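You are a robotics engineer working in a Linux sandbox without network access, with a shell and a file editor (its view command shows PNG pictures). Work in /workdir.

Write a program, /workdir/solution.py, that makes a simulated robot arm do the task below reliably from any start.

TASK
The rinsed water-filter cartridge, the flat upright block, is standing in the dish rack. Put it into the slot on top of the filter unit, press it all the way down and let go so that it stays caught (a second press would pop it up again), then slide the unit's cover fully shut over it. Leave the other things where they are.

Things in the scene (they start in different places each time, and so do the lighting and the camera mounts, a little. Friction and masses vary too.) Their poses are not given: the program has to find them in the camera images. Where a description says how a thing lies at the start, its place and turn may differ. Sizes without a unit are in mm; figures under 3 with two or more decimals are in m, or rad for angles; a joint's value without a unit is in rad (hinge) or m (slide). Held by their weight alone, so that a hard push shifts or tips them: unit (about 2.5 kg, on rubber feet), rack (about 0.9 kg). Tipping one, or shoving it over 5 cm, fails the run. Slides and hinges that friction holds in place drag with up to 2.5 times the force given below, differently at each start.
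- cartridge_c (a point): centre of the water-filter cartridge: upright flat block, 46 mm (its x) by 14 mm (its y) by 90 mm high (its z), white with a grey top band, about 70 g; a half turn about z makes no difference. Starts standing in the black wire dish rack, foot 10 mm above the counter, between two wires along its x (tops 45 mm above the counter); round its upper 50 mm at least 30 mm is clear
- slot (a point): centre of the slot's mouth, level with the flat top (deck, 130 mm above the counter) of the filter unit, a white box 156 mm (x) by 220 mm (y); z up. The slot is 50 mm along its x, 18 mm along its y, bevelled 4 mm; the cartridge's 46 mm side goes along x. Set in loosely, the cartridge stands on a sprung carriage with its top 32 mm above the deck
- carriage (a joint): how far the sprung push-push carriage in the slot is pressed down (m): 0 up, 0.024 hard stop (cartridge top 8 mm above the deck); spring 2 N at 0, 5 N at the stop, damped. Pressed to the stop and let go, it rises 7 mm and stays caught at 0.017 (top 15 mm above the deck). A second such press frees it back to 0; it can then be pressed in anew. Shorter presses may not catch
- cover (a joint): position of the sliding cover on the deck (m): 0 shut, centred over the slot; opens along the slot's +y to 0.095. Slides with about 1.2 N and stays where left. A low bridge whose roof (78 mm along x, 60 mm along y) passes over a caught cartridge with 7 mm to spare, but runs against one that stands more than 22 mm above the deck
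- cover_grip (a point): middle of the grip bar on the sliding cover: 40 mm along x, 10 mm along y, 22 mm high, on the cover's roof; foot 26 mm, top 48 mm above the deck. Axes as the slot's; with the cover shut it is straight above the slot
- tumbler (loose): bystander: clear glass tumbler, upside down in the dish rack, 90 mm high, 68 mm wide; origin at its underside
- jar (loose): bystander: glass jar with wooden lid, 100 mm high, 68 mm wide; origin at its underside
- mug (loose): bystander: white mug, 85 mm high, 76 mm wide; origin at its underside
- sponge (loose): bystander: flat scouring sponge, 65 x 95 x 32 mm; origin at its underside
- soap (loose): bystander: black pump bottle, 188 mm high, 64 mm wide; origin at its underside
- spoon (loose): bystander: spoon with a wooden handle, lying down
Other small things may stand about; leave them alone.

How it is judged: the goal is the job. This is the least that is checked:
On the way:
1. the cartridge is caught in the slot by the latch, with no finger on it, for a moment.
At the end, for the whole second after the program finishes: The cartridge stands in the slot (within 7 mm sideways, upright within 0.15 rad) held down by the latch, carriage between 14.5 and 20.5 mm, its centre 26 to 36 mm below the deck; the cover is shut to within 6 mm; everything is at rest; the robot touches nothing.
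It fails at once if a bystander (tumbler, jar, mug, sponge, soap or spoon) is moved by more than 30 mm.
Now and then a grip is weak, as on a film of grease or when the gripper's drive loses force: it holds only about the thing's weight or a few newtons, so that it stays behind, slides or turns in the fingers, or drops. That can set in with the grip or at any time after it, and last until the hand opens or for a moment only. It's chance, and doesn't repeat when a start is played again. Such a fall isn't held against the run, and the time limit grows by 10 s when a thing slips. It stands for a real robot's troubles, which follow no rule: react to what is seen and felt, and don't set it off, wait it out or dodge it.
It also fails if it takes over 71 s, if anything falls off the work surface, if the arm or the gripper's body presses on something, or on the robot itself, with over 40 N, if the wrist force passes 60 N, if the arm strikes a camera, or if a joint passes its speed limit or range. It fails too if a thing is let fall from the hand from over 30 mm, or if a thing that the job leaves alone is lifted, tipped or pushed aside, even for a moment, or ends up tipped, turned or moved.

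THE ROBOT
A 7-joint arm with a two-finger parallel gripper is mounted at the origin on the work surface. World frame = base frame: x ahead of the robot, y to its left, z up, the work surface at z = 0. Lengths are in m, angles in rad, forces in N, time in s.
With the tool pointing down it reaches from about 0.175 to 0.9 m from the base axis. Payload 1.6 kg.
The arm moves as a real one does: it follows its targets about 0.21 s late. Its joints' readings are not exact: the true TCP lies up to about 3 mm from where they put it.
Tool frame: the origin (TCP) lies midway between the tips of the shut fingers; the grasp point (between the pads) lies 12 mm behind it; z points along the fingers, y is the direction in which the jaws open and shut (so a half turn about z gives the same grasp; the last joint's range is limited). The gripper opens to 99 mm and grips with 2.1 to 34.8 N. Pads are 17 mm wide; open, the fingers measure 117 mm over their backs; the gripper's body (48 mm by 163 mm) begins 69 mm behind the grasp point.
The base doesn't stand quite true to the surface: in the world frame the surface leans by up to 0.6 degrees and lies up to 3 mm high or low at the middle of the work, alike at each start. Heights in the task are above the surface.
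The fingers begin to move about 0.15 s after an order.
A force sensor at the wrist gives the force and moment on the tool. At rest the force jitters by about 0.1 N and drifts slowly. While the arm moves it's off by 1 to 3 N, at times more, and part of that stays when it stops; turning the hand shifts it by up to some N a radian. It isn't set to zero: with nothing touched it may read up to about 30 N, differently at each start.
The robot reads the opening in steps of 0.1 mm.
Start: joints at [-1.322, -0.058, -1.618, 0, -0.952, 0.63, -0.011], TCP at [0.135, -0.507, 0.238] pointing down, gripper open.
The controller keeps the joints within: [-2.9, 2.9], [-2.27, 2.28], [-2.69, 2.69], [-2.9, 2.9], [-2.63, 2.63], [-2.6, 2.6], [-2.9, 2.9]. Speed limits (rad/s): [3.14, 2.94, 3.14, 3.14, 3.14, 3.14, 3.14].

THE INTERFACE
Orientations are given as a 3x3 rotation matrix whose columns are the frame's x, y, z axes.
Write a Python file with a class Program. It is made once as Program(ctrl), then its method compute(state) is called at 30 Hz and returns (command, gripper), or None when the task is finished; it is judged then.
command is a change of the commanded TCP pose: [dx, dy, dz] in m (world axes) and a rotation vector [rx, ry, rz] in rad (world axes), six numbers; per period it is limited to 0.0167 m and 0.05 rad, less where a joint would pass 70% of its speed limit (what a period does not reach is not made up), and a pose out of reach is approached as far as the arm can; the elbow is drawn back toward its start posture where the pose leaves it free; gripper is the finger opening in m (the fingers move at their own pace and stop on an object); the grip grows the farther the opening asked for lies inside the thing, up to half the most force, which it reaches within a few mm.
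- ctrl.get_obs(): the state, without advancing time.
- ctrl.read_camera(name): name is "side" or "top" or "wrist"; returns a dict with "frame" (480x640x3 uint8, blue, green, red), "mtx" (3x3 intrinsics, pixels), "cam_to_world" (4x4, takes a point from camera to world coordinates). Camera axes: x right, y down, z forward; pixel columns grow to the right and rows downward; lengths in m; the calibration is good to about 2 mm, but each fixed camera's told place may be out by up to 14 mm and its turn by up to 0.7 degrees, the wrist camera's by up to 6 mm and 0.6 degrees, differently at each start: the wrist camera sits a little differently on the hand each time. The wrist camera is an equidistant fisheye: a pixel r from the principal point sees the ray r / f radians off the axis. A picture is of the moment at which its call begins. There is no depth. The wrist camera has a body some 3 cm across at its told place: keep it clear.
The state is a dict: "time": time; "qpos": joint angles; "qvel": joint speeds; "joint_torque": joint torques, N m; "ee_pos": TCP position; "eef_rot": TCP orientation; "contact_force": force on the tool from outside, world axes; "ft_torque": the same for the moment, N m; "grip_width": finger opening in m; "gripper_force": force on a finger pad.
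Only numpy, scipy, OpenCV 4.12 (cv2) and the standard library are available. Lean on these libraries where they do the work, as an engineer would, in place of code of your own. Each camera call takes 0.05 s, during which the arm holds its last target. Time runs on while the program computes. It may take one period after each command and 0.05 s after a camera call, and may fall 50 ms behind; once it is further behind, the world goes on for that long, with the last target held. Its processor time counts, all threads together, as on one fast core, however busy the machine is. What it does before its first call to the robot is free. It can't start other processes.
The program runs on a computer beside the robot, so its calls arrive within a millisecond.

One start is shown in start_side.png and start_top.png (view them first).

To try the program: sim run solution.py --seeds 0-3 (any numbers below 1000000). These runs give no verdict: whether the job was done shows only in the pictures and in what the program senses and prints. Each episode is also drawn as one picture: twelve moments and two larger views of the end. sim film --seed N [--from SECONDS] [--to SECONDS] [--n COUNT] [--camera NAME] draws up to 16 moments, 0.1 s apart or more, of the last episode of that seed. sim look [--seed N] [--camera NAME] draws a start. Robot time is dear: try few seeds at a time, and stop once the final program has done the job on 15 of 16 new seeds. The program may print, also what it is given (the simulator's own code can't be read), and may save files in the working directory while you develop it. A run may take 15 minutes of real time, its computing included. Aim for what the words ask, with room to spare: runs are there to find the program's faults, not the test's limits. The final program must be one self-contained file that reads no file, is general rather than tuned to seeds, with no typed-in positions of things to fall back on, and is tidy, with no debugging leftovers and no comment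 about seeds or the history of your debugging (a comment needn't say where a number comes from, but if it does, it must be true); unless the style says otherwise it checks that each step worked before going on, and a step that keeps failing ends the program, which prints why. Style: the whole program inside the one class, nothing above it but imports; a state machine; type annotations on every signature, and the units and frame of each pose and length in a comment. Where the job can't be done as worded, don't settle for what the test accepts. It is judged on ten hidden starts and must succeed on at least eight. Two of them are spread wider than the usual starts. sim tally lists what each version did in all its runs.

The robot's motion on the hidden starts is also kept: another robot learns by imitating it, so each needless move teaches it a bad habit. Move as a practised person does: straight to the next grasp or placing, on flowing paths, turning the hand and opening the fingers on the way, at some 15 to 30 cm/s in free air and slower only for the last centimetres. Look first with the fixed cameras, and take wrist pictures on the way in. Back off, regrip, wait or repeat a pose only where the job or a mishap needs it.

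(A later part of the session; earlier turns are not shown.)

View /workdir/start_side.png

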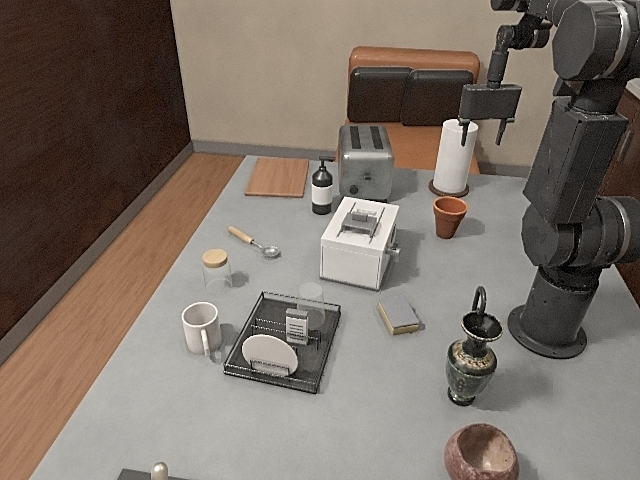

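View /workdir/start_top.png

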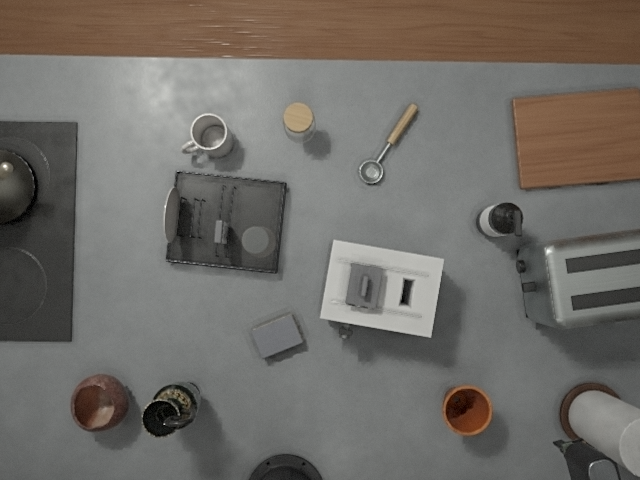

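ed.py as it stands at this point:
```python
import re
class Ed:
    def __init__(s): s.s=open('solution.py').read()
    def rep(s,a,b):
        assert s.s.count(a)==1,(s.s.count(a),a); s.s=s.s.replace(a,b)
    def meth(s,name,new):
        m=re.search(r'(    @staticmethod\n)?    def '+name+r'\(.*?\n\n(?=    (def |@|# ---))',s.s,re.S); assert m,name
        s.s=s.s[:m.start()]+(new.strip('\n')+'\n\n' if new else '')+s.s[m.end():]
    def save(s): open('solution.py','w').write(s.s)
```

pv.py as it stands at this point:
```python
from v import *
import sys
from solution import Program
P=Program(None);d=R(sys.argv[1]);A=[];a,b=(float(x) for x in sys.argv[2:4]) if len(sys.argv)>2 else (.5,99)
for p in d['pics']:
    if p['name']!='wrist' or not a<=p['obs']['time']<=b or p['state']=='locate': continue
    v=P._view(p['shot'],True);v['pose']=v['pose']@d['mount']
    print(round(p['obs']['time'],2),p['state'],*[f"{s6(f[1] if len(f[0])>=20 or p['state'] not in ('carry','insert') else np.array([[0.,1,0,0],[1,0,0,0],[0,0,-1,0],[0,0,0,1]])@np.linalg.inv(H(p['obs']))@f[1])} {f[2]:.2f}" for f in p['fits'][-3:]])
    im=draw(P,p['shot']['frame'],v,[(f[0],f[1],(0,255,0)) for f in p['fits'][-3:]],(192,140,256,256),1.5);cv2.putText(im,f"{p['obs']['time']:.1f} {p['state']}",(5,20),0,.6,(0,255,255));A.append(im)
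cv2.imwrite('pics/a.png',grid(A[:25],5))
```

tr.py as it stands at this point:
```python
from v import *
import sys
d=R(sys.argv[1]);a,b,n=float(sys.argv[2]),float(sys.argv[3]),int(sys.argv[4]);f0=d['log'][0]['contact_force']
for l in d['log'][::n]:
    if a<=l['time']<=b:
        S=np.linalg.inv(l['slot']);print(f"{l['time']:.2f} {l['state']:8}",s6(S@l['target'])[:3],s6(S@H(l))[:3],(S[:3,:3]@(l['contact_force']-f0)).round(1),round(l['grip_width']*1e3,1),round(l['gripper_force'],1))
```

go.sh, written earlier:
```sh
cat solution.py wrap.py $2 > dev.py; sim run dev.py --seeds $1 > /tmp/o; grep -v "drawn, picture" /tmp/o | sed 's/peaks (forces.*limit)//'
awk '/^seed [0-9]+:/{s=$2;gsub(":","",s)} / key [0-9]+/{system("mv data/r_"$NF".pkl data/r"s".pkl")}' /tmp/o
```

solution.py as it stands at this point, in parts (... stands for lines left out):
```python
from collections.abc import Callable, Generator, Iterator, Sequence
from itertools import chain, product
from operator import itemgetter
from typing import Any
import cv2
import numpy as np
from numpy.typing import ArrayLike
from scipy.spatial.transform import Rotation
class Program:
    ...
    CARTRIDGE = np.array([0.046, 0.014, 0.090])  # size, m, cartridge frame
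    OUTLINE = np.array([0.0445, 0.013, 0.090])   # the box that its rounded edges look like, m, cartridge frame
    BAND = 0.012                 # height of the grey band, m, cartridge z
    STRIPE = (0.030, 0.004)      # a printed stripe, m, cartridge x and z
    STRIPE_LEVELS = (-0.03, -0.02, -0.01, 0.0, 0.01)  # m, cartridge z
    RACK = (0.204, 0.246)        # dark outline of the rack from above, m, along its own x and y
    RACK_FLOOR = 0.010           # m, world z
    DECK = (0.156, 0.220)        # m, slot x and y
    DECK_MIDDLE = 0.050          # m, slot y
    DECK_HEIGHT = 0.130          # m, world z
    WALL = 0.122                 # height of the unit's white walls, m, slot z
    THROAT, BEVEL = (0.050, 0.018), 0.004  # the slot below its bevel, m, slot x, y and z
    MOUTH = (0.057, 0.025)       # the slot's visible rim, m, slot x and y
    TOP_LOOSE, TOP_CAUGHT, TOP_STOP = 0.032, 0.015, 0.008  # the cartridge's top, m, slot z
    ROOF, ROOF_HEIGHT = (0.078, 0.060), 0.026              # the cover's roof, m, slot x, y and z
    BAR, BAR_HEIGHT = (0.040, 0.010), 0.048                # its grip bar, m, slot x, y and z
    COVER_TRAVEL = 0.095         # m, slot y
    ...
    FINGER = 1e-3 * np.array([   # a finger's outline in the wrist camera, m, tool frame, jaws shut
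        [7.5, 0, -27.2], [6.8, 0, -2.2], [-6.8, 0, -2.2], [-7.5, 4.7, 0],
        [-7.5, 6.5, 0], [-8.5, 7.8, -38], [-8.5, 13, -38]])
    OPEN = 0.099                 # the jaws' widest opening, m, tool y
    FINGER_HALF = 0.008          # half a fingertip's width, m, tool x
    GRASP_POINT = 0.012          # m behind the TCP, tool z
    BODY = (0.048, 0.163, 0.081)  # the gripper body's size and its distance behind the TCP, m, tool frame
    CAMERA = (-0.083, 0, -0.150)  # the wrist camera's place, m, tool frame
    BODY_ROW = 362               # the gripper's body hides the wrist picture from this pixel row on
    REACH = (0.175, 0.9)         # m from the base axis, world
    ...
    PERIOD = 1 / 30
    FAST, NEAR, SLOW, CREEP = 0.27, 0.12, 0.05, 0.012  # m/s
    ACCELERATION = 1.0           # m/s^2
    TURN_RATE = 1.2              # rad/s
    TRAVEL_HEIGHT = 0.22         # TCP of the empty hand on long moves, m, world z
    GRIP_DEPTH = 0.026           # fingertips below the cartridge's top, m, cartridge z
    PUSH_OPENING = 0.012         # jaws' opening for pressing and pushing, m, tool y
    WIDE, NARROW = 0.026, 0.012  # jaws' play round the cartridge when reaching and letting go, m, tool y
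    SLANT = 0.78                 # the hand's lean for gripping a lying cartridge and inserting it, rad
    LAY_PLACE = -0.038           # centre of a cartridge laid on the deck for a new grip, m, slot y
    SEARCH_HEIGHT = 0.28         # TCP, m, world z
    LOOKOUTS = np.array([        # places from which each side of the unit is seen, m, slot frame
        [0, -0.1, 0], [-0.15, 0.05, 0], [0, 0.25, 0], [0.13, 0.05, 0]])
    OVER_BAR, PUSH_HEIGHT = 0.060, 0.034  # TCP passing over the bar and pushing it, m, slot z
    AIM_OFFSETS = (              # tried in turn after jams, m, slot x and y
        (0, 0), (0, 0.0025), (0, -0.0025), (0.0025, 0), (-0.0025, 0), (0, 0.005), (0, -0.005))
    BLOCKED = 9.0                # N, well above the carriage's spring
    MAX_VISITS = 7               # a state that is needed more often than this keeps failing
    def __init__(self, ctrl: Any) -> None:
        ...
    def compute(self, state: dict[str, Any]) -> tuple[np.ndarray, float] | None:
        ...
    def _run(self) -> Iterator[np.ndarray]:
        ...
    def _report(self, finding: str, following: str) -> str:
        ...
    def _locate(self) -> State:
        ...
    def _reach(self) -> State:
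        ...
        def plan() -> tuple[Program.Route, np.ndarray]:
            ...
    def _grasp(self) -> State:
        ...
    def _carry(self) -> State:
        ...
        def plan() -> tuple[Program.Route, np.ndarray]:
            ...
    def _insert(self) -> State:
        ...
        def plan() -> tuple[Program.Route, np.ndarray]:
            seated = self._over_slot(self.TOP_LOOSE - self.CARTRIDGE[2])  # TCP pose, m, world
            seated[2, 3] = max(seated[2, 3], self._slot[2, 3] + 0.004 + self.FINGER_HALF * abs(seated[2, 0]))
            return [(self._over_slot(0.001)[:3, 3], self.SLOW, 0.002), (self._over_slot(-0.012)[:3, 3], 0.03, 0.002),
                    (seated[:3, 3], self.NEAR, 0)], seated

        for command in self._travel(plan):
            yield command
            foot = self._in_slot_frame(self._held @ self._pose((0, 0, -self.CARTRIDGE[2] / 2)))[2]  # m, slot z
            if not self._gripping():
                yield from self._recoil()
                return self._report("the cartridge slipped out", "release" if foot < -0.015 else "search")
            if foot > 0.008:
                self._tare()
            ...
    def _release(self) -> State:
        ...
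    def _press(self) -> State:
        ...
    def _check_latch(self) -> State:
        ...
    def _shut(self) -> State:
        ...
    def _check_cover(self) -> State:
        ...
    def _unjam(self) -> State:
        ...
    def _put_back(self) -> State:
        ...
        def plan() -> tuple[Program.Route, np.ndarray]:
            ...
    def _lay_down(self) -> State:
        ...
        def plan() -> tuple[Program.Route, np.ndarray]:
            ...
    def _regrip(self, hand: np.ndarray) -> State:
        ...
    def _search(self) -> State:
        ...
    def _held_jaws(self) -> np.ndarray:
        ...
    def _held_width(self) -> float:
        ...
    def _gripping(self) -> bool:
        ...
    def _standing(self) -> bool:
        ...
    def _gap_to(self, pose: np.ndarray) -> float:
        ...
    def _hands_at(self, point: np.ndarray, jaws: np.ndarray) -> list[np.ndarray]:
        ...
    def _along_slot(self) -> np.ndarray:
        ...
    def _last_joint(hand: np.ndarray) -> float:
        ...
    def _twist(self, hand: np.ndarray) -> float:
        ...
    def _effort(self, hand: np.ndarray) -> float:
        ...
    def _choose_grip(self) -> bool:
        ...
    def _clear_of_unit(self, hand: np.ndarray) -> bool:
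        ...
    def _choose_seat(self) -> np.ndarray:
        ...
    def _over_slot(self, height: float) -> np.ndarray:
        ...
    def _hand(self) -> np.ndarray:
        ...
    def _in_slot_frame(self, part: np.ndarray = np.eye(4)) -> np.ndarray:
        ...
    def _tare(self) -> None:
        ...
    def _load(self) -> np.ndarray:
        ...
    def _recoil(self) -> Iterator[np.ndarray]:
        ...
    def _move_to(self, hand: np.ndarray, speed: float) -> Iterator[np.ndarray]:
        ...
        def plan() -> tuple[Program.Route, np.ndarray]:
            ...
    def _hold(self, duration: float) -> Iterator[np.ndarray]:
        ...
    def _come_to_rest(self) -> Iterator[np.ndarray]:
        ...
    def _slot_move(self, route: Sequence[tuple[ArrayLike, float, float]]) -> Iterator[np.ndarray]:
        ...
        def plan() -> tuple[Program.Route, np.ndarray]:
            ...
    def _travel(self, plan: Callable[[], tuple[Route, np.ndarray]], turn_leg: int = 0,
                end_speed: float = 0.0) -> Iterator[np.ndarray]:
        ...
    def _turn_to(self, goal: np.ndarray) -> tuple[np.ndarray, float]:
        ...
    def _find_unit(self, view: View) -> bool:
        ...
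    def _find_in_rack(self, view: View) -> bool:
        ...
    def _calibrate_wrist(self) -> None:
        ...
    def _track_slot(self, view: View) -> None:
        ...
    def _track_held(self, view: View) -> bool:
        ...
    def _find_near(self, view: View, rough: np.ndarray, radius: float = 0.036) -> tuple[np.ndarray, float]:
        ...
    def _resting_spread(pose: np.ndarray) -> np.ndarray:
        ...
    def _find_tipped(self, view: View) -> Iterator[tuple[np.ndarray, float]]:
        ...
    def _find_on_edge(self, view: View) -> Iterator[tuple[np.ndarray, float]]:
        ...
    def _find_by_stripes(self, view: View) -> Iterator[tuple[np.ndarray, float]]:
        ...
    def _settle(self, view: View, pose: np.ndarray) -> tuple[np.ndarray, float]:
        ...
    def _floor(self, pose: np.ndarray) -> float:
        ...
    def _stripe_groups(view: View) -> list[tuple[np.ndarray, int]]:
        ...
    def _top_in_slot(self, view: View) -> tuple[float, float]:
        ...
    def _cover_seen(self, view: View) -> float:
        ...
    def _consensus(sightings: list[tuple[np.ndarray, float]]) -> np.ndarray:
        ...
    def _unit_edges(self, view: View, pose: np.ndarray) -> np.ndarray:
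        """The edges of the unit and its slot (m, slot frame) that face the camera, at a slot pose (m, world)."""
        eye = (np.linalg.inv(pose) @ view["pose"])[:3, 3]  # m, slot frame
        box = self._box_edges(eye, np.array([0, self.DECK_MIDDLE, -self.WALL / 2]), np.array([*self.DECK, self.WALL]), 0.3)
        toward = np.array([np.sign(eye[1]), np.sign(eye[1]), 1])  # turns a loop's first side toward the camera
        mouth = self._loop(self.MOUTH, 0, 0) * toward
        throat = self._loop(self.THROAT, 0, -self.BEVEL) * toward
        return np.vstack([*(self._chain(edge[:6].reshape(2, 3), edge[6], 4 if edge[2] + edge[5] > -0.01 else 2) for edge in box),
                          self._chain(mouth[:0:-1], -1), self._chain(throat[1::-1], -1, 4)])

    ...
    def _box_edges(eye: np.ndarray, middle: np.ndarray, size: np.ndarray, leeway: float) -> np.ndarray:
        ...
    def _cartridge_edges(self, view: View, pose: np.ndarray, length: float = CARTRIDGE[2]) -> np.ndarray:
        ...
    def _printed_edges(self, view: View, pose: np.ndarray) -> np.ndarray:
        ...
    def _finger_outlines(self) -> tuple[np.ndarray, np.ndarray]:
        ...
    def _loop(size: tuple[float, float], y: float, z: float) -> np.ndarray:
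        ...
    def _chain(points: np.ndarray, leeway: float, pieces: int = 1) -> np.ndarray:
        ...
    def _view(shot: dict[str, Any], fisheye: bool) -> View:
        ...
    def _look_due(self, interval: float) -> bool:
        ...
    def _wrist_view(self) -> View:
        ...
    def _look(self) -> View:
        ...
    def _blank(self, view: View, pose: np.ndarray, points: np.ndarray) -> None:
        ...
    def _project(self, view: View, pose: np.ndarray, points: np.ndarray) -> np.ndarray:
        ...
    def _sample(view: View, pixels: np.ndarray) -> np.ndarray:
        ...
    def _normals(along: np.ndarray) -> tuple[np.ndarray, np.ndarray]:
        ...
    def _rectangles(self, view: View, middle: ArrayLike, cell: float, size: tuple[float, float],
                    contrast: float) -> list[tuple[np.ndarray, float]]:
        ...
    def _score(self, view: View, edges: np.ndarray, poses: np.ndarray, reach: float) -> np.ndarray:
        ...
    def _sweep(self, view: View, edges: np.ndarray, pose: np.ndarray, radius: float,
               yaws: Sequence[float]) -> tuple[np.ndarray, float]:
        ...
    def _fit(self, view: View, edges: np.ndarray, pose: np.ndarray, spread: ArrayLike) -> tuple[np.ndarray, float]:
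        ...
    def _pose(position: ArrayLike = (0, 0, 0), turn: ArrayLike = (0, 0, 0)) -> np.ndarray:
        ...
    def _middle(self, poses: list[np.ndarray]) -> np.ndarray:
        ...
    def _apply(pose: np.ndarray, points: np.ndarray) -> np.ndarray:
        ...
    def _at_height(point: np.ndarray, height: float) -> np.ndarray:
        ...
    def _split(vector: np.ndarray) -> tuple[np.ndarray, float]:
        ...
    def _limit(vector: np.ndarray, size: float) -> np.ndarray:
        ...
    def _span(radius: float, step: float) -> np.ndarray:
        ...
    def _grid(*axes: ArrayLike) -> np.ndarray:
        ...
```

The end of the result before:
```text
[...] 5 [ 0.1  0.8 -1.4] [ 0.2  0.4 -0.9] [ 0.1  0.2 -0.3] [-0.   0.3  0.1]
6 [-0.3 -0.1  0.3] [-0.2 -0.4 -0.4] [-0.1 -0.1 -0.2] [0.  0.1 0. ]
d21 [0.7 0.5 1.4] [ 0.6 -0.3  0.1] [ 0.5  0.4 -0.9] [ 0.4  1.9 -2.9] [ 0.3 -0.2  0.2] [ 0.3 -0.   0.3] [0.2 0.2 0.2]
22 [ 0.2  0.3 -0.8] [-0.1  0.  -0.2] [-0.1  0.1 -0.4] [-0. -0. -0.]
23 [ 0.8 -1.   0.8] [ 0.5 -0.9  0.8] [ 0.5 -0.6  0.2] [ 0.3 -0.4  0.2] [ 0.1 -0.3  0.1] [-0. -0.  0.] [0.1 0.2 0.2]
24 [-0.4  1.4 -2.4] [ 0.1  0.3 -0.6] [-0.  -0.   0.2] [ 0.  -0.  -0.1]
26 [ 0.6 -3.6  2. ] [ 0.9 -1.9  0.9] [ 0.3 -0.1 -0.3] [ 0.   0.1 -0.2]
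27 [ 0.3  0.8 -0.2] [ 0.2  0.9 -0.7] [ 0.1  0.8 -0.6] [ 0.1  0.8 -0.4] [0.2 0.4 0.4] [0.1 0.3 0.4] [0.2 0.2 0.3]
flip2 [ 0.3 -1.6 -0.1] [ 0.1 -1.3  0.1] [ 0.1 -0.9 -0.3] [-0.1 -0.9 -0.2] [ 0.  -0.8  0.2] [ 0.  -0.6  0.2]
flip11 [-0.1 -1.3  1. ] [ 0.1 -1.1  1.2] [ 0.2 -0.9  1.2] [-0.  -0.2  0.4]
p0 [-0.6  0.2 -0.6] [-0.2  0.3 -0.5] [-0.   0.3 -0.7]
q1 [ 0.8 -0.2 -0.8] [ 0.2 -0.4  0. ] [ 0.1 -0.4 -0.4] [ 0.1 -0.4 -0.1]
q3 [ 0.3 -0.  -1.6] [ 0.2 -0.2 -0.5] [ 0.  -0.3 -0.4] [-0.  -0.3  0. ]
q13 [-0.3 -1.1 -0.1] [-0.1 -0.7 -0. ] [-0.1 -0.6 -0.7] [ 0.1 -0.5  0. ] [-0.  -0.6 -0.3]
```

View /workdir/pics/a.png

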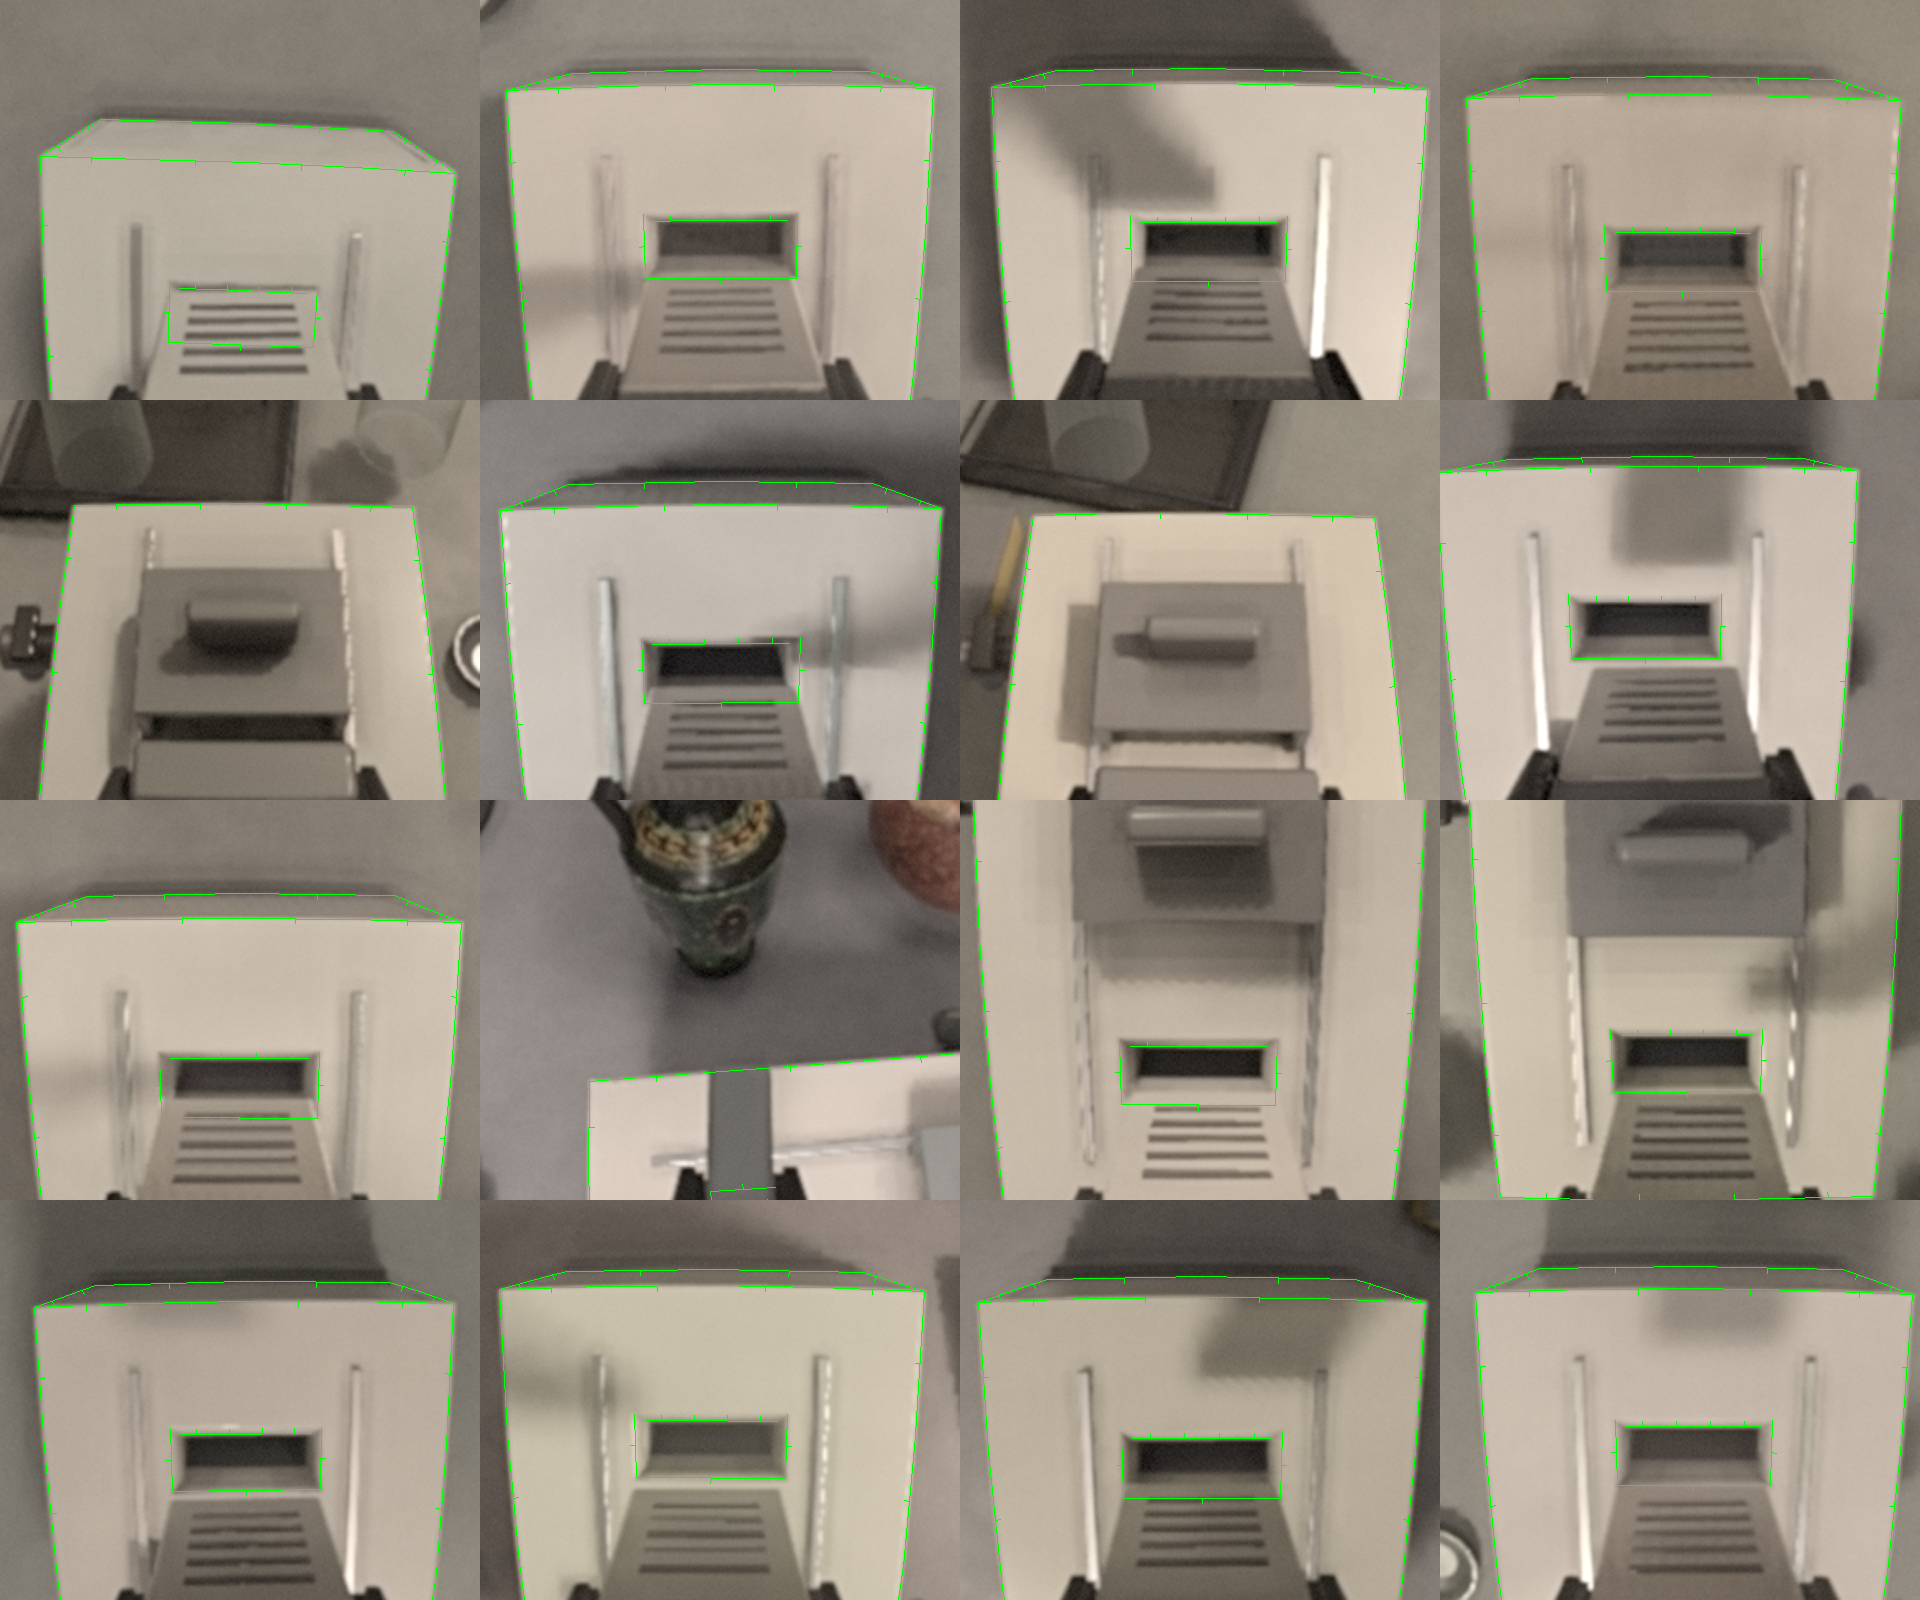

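```bash
cd /workdir; cat > e12.py <<'E'
from ed import Ed
e=Ed()
e.rep('''        box = self._box_edges(eye, np.array([0, self.DECK_MIDDLE, -self.WALL / 2]), np.array([*self.DECK, self.WALL]), 0.3)
''','''        middle = np.array([0, self.DECK_MIDDLE, -self.WALL / 2])  # m, slot frame
        box = [self._chain(edge[:6].reshape(2, 3), edge[6], 4 if edge[2] + edge[5] > -0.01 else 2)  # the rim counts most
               for edge in self._box_edges(eye, middle, np.array([*self.DECK, self.WALL]), 0.3)]
'''.replace("  # the rim counts most","  # rim counts double"))
e.rep('''[*(self._chain(edge[:6].reshape(2, 3), edge[6], 4 if edge[2] + edge[5] > -0.01 else 2) for edge in box),
                          self._chain''','''[*box, self._chain''')
e.rep('''            if foot > 0.008:
''','''            if foot > 0.022 and self._look_due(0.15):
                view = self._look()
                self._track_held(view)
                self._track_slot(view)
            if foot > 0.008:
''')
e.save()
E
python3 e12.py; awk 'length>120{print FNR": "$0}' solution.py; f(){ sim run solution.py --seeds $1 | grep -v drawn | sed 's/peaks (forces.*limit)//' | grep -v printed:; }; f 101; f 200-207
```

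```text
seed 101: ran (22.87 s, 0.08 s of it while the program computed)
  : {'wrist_N': 17.43, 'joint_speed': 0.28}
    7.6 s: the cartridge sticks -> unjam
    9.6 s: the cartridge sticks -> unjam
    11.5 s: the cartridge sticks -> unjam
    13.4 s: the cartridge sticks -> unjam
    21.6 s: the cartridge is caught and the cover shut -> done
1 run
seed 200: ran (16.78 s, 0.08 s of it while the program computed)
  : {'wrist_N': 14.28, 'joint_speed': 0.31}
    15.5 s: the cartridge is caught and the cover shut -> done
seed 201: ran (17.04 s, 0.09 s of it while the program computed)
  : {'wrist_N': 12.9, 'joint_speed': 0.27}
    15.7 s: the cartridge is caught and the cover shut -> done
seed 202: ran (16.48 s, 0.08 s of it while the program computed)
  : {'wrist_N': 14.53, 'joint_speed': 0.21}
    15.2 s: the cartridge is caught and the cover shut -> done
seed 203: ran (17.55 s, 0.08 s of it while the program computed)
  : {'wrist_N': 13.73, 'joint_speed': 0.25}
    16.2 s: the cartridge is caught and the cover shut -> done
seed 204: ran (17.37 s, 0.07 s of it while the program computed)
  : {'wrist_N': 12.58, 'joint_speed': 0.3}
    16.1 s: the cartridge is caught and the cover shut -> done
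seed 205: ran (17.17 s, 0.1 s of it while the program computed)
  : {'wrist_N': 13.53, 'joint_speed': 0.23}
    15.9 s: the cartridge is caught and the cover shut -> done
seed 206: ran (35.73 s, 0.33 s of it while the program computed)
  : {'wrist_N': 21.79, 'joint_speed': 0.57}
    12.3 s: the carriage's stop was not felt -> search
    34.4 s: the cartridge is caught and the cover shut -> done
seed 207: ran (17.33 s, 0.07 s of it while the program computed)
  : {'wrist_N': 13.86, 'joint_speed': 0.26}
    16.0 s: the cartridge is caught and the cover shut -> done
8 run
```

```bash
cd /workdir; sim film --seed 206 --from 7 --to 12.5 --n 16 --camera wrist | tee /tmp/f; cp $(grep -o '/workdir/pics/[^ ]*png' /tmp/f) pics/b.png; sh go.sh 101; python3 pv.py 101 5.9 15 | cut -c1-190; python3 tr.py 101 6.5 7.8 2
```

View /workdir/pics/b.png

View /workdir/pics/a.png

```text
picture: /workdir/pics/part_0_206.png
seed 101: ran (15.17 s, 0.07 s of it while the program computed)
  : {'wrist_N': 12.85, 'joint_speed': 0.28}
  printed:
    13.7 s: the cartridge is caught and the cover shut -> done
    locate@0.0 reach@0.0 grasp@3.5 carry@3.9 insert@7.0 release@8.3 press@8.8 [stop 9.1] check_latch@9.9 [top 0.015 0.54] shut@11.3 check_cover@12.9 [cover felt 0.6 seen 0.5] key 698975
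1 run
6.07 carry [  -0.     0.     8.  -127.1 -127.1   -0.4] 0.79 [558.4 211.2 133.9   0.   -0.   -5.7] 0.83
6.28 carry [  -0.1   -0.     7.9 -127.  -127.    -0.6] 0.76 [558.4 210.4 133.9   0.1  -0.   -5.5] 0.80
6.5 carry [  -0.1    0.2    7.5 -127.  -127.    -0.6] 0.83 [558.4 209.9 133.5   0.2  -0.   -5.6] 0.74
6.72 carry [  -0.1    0.1    7.5 -127.  -127.    -0.7] 0.79 [558.4 208.6 133.2   0.3  -0.   -5.6] 0.60
6.93 carry [  -0.2    0.1    7.5 -127.  -127.    -0.6] 0.83 [558.4 208.5 133.3   0.4  -0.   -5.6] 0.47
10.55 check_latch
13.67 check_cover [558.5 209.5 134.1   0.3  -0.   -5.6] 0.59
6.58 carry    [  0.2   4.3 118.6] [  0.7  -4.2 136. ] [ 0.3  0.4 -0.5] 45.9 17.4
6.65 carry    [  0.2   3.4 110.6] [  0.5   0.1 133.3] [-0.1  0.3  0. ] 45.9 17.4
6.72 carry    [ 0.1  3.3 99.9] [  0.8   3.9 129.1] [0.2 0.7 0.3] 45.9 17.4
6.83 carry    [ 0.2  1.9 92. ] [  0.1   4.  117. ] [ 0.3  0.3 -0.6] 45.9 17.4
6.90 carry    [ 0.2  0.9 86.1] [ -0.2   3.8 110.3] [-0.1  0.1 -0.5] 45.9 17.4
7.02 insert   [ 0.2  0.8 81.4] [-0.1  2.6 98. ] [ 0.3  0.6 -1. ] 45.9 17.4
7.08 insert   [ 0.2  0.7 78.1] [-0.5  1.5 92. ] [-0.1 -0.1 -0.9] 45.9 17.4
7.15 insert   [ 0.2  0.6 74.7] [-0.3  0.9 87.5] [-0.2 -0.3 -0.8] 45.9 17.4
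7.22 insert   [ 0.2  0.5 71.4] [ 0.1  0.8 83.8] [-0.1  0.3 -0.6] 45.9 17.4
7.28 insert   [ 0.2  0.5 69.1] [ 0.3  0.7 80.4] [-0.3  0.5 -0.5] 45.9 17.4
7.35 insert   [ 0.2  0.5 67.1] [ 0.4  0.7 76.9] [-0.7  0.3 -0.6] 45.9 17.4
7.42 insert   [ 0.2  0.5 65.1] [ 0.3  0.5 73.7] [-0.3 -0.1 -0.7] 45.9 17.4
7.48 insert   [ 0.2  0.5 63.1] [ 0.2  0.5 70.9] [-0.   0.2 -1.2] 45.9 17.4
7.55 insert   [ 0.2  0.5 61.1] [ 0.2  0.4 68.5] [-0.2 -0.1 -0.6] 45.9 17.4
7.62 insert   [ 0.2  0.5 59.1] [ 0.3  0.5 66.4] [-0.2  0.3 -0.5] 45.9 17.4
7.68 insert   [ 0.2  0.5 57.1] [ 0.3  0.5 64.4] [ 0.   0.4 -0.4] 45.9 17.4
7.75 insert   [ 0.2  0.5 51.8] [ 0.3  0.5 62.3] [ 0.1  0.2 -0.6] 45.9 17.4
```

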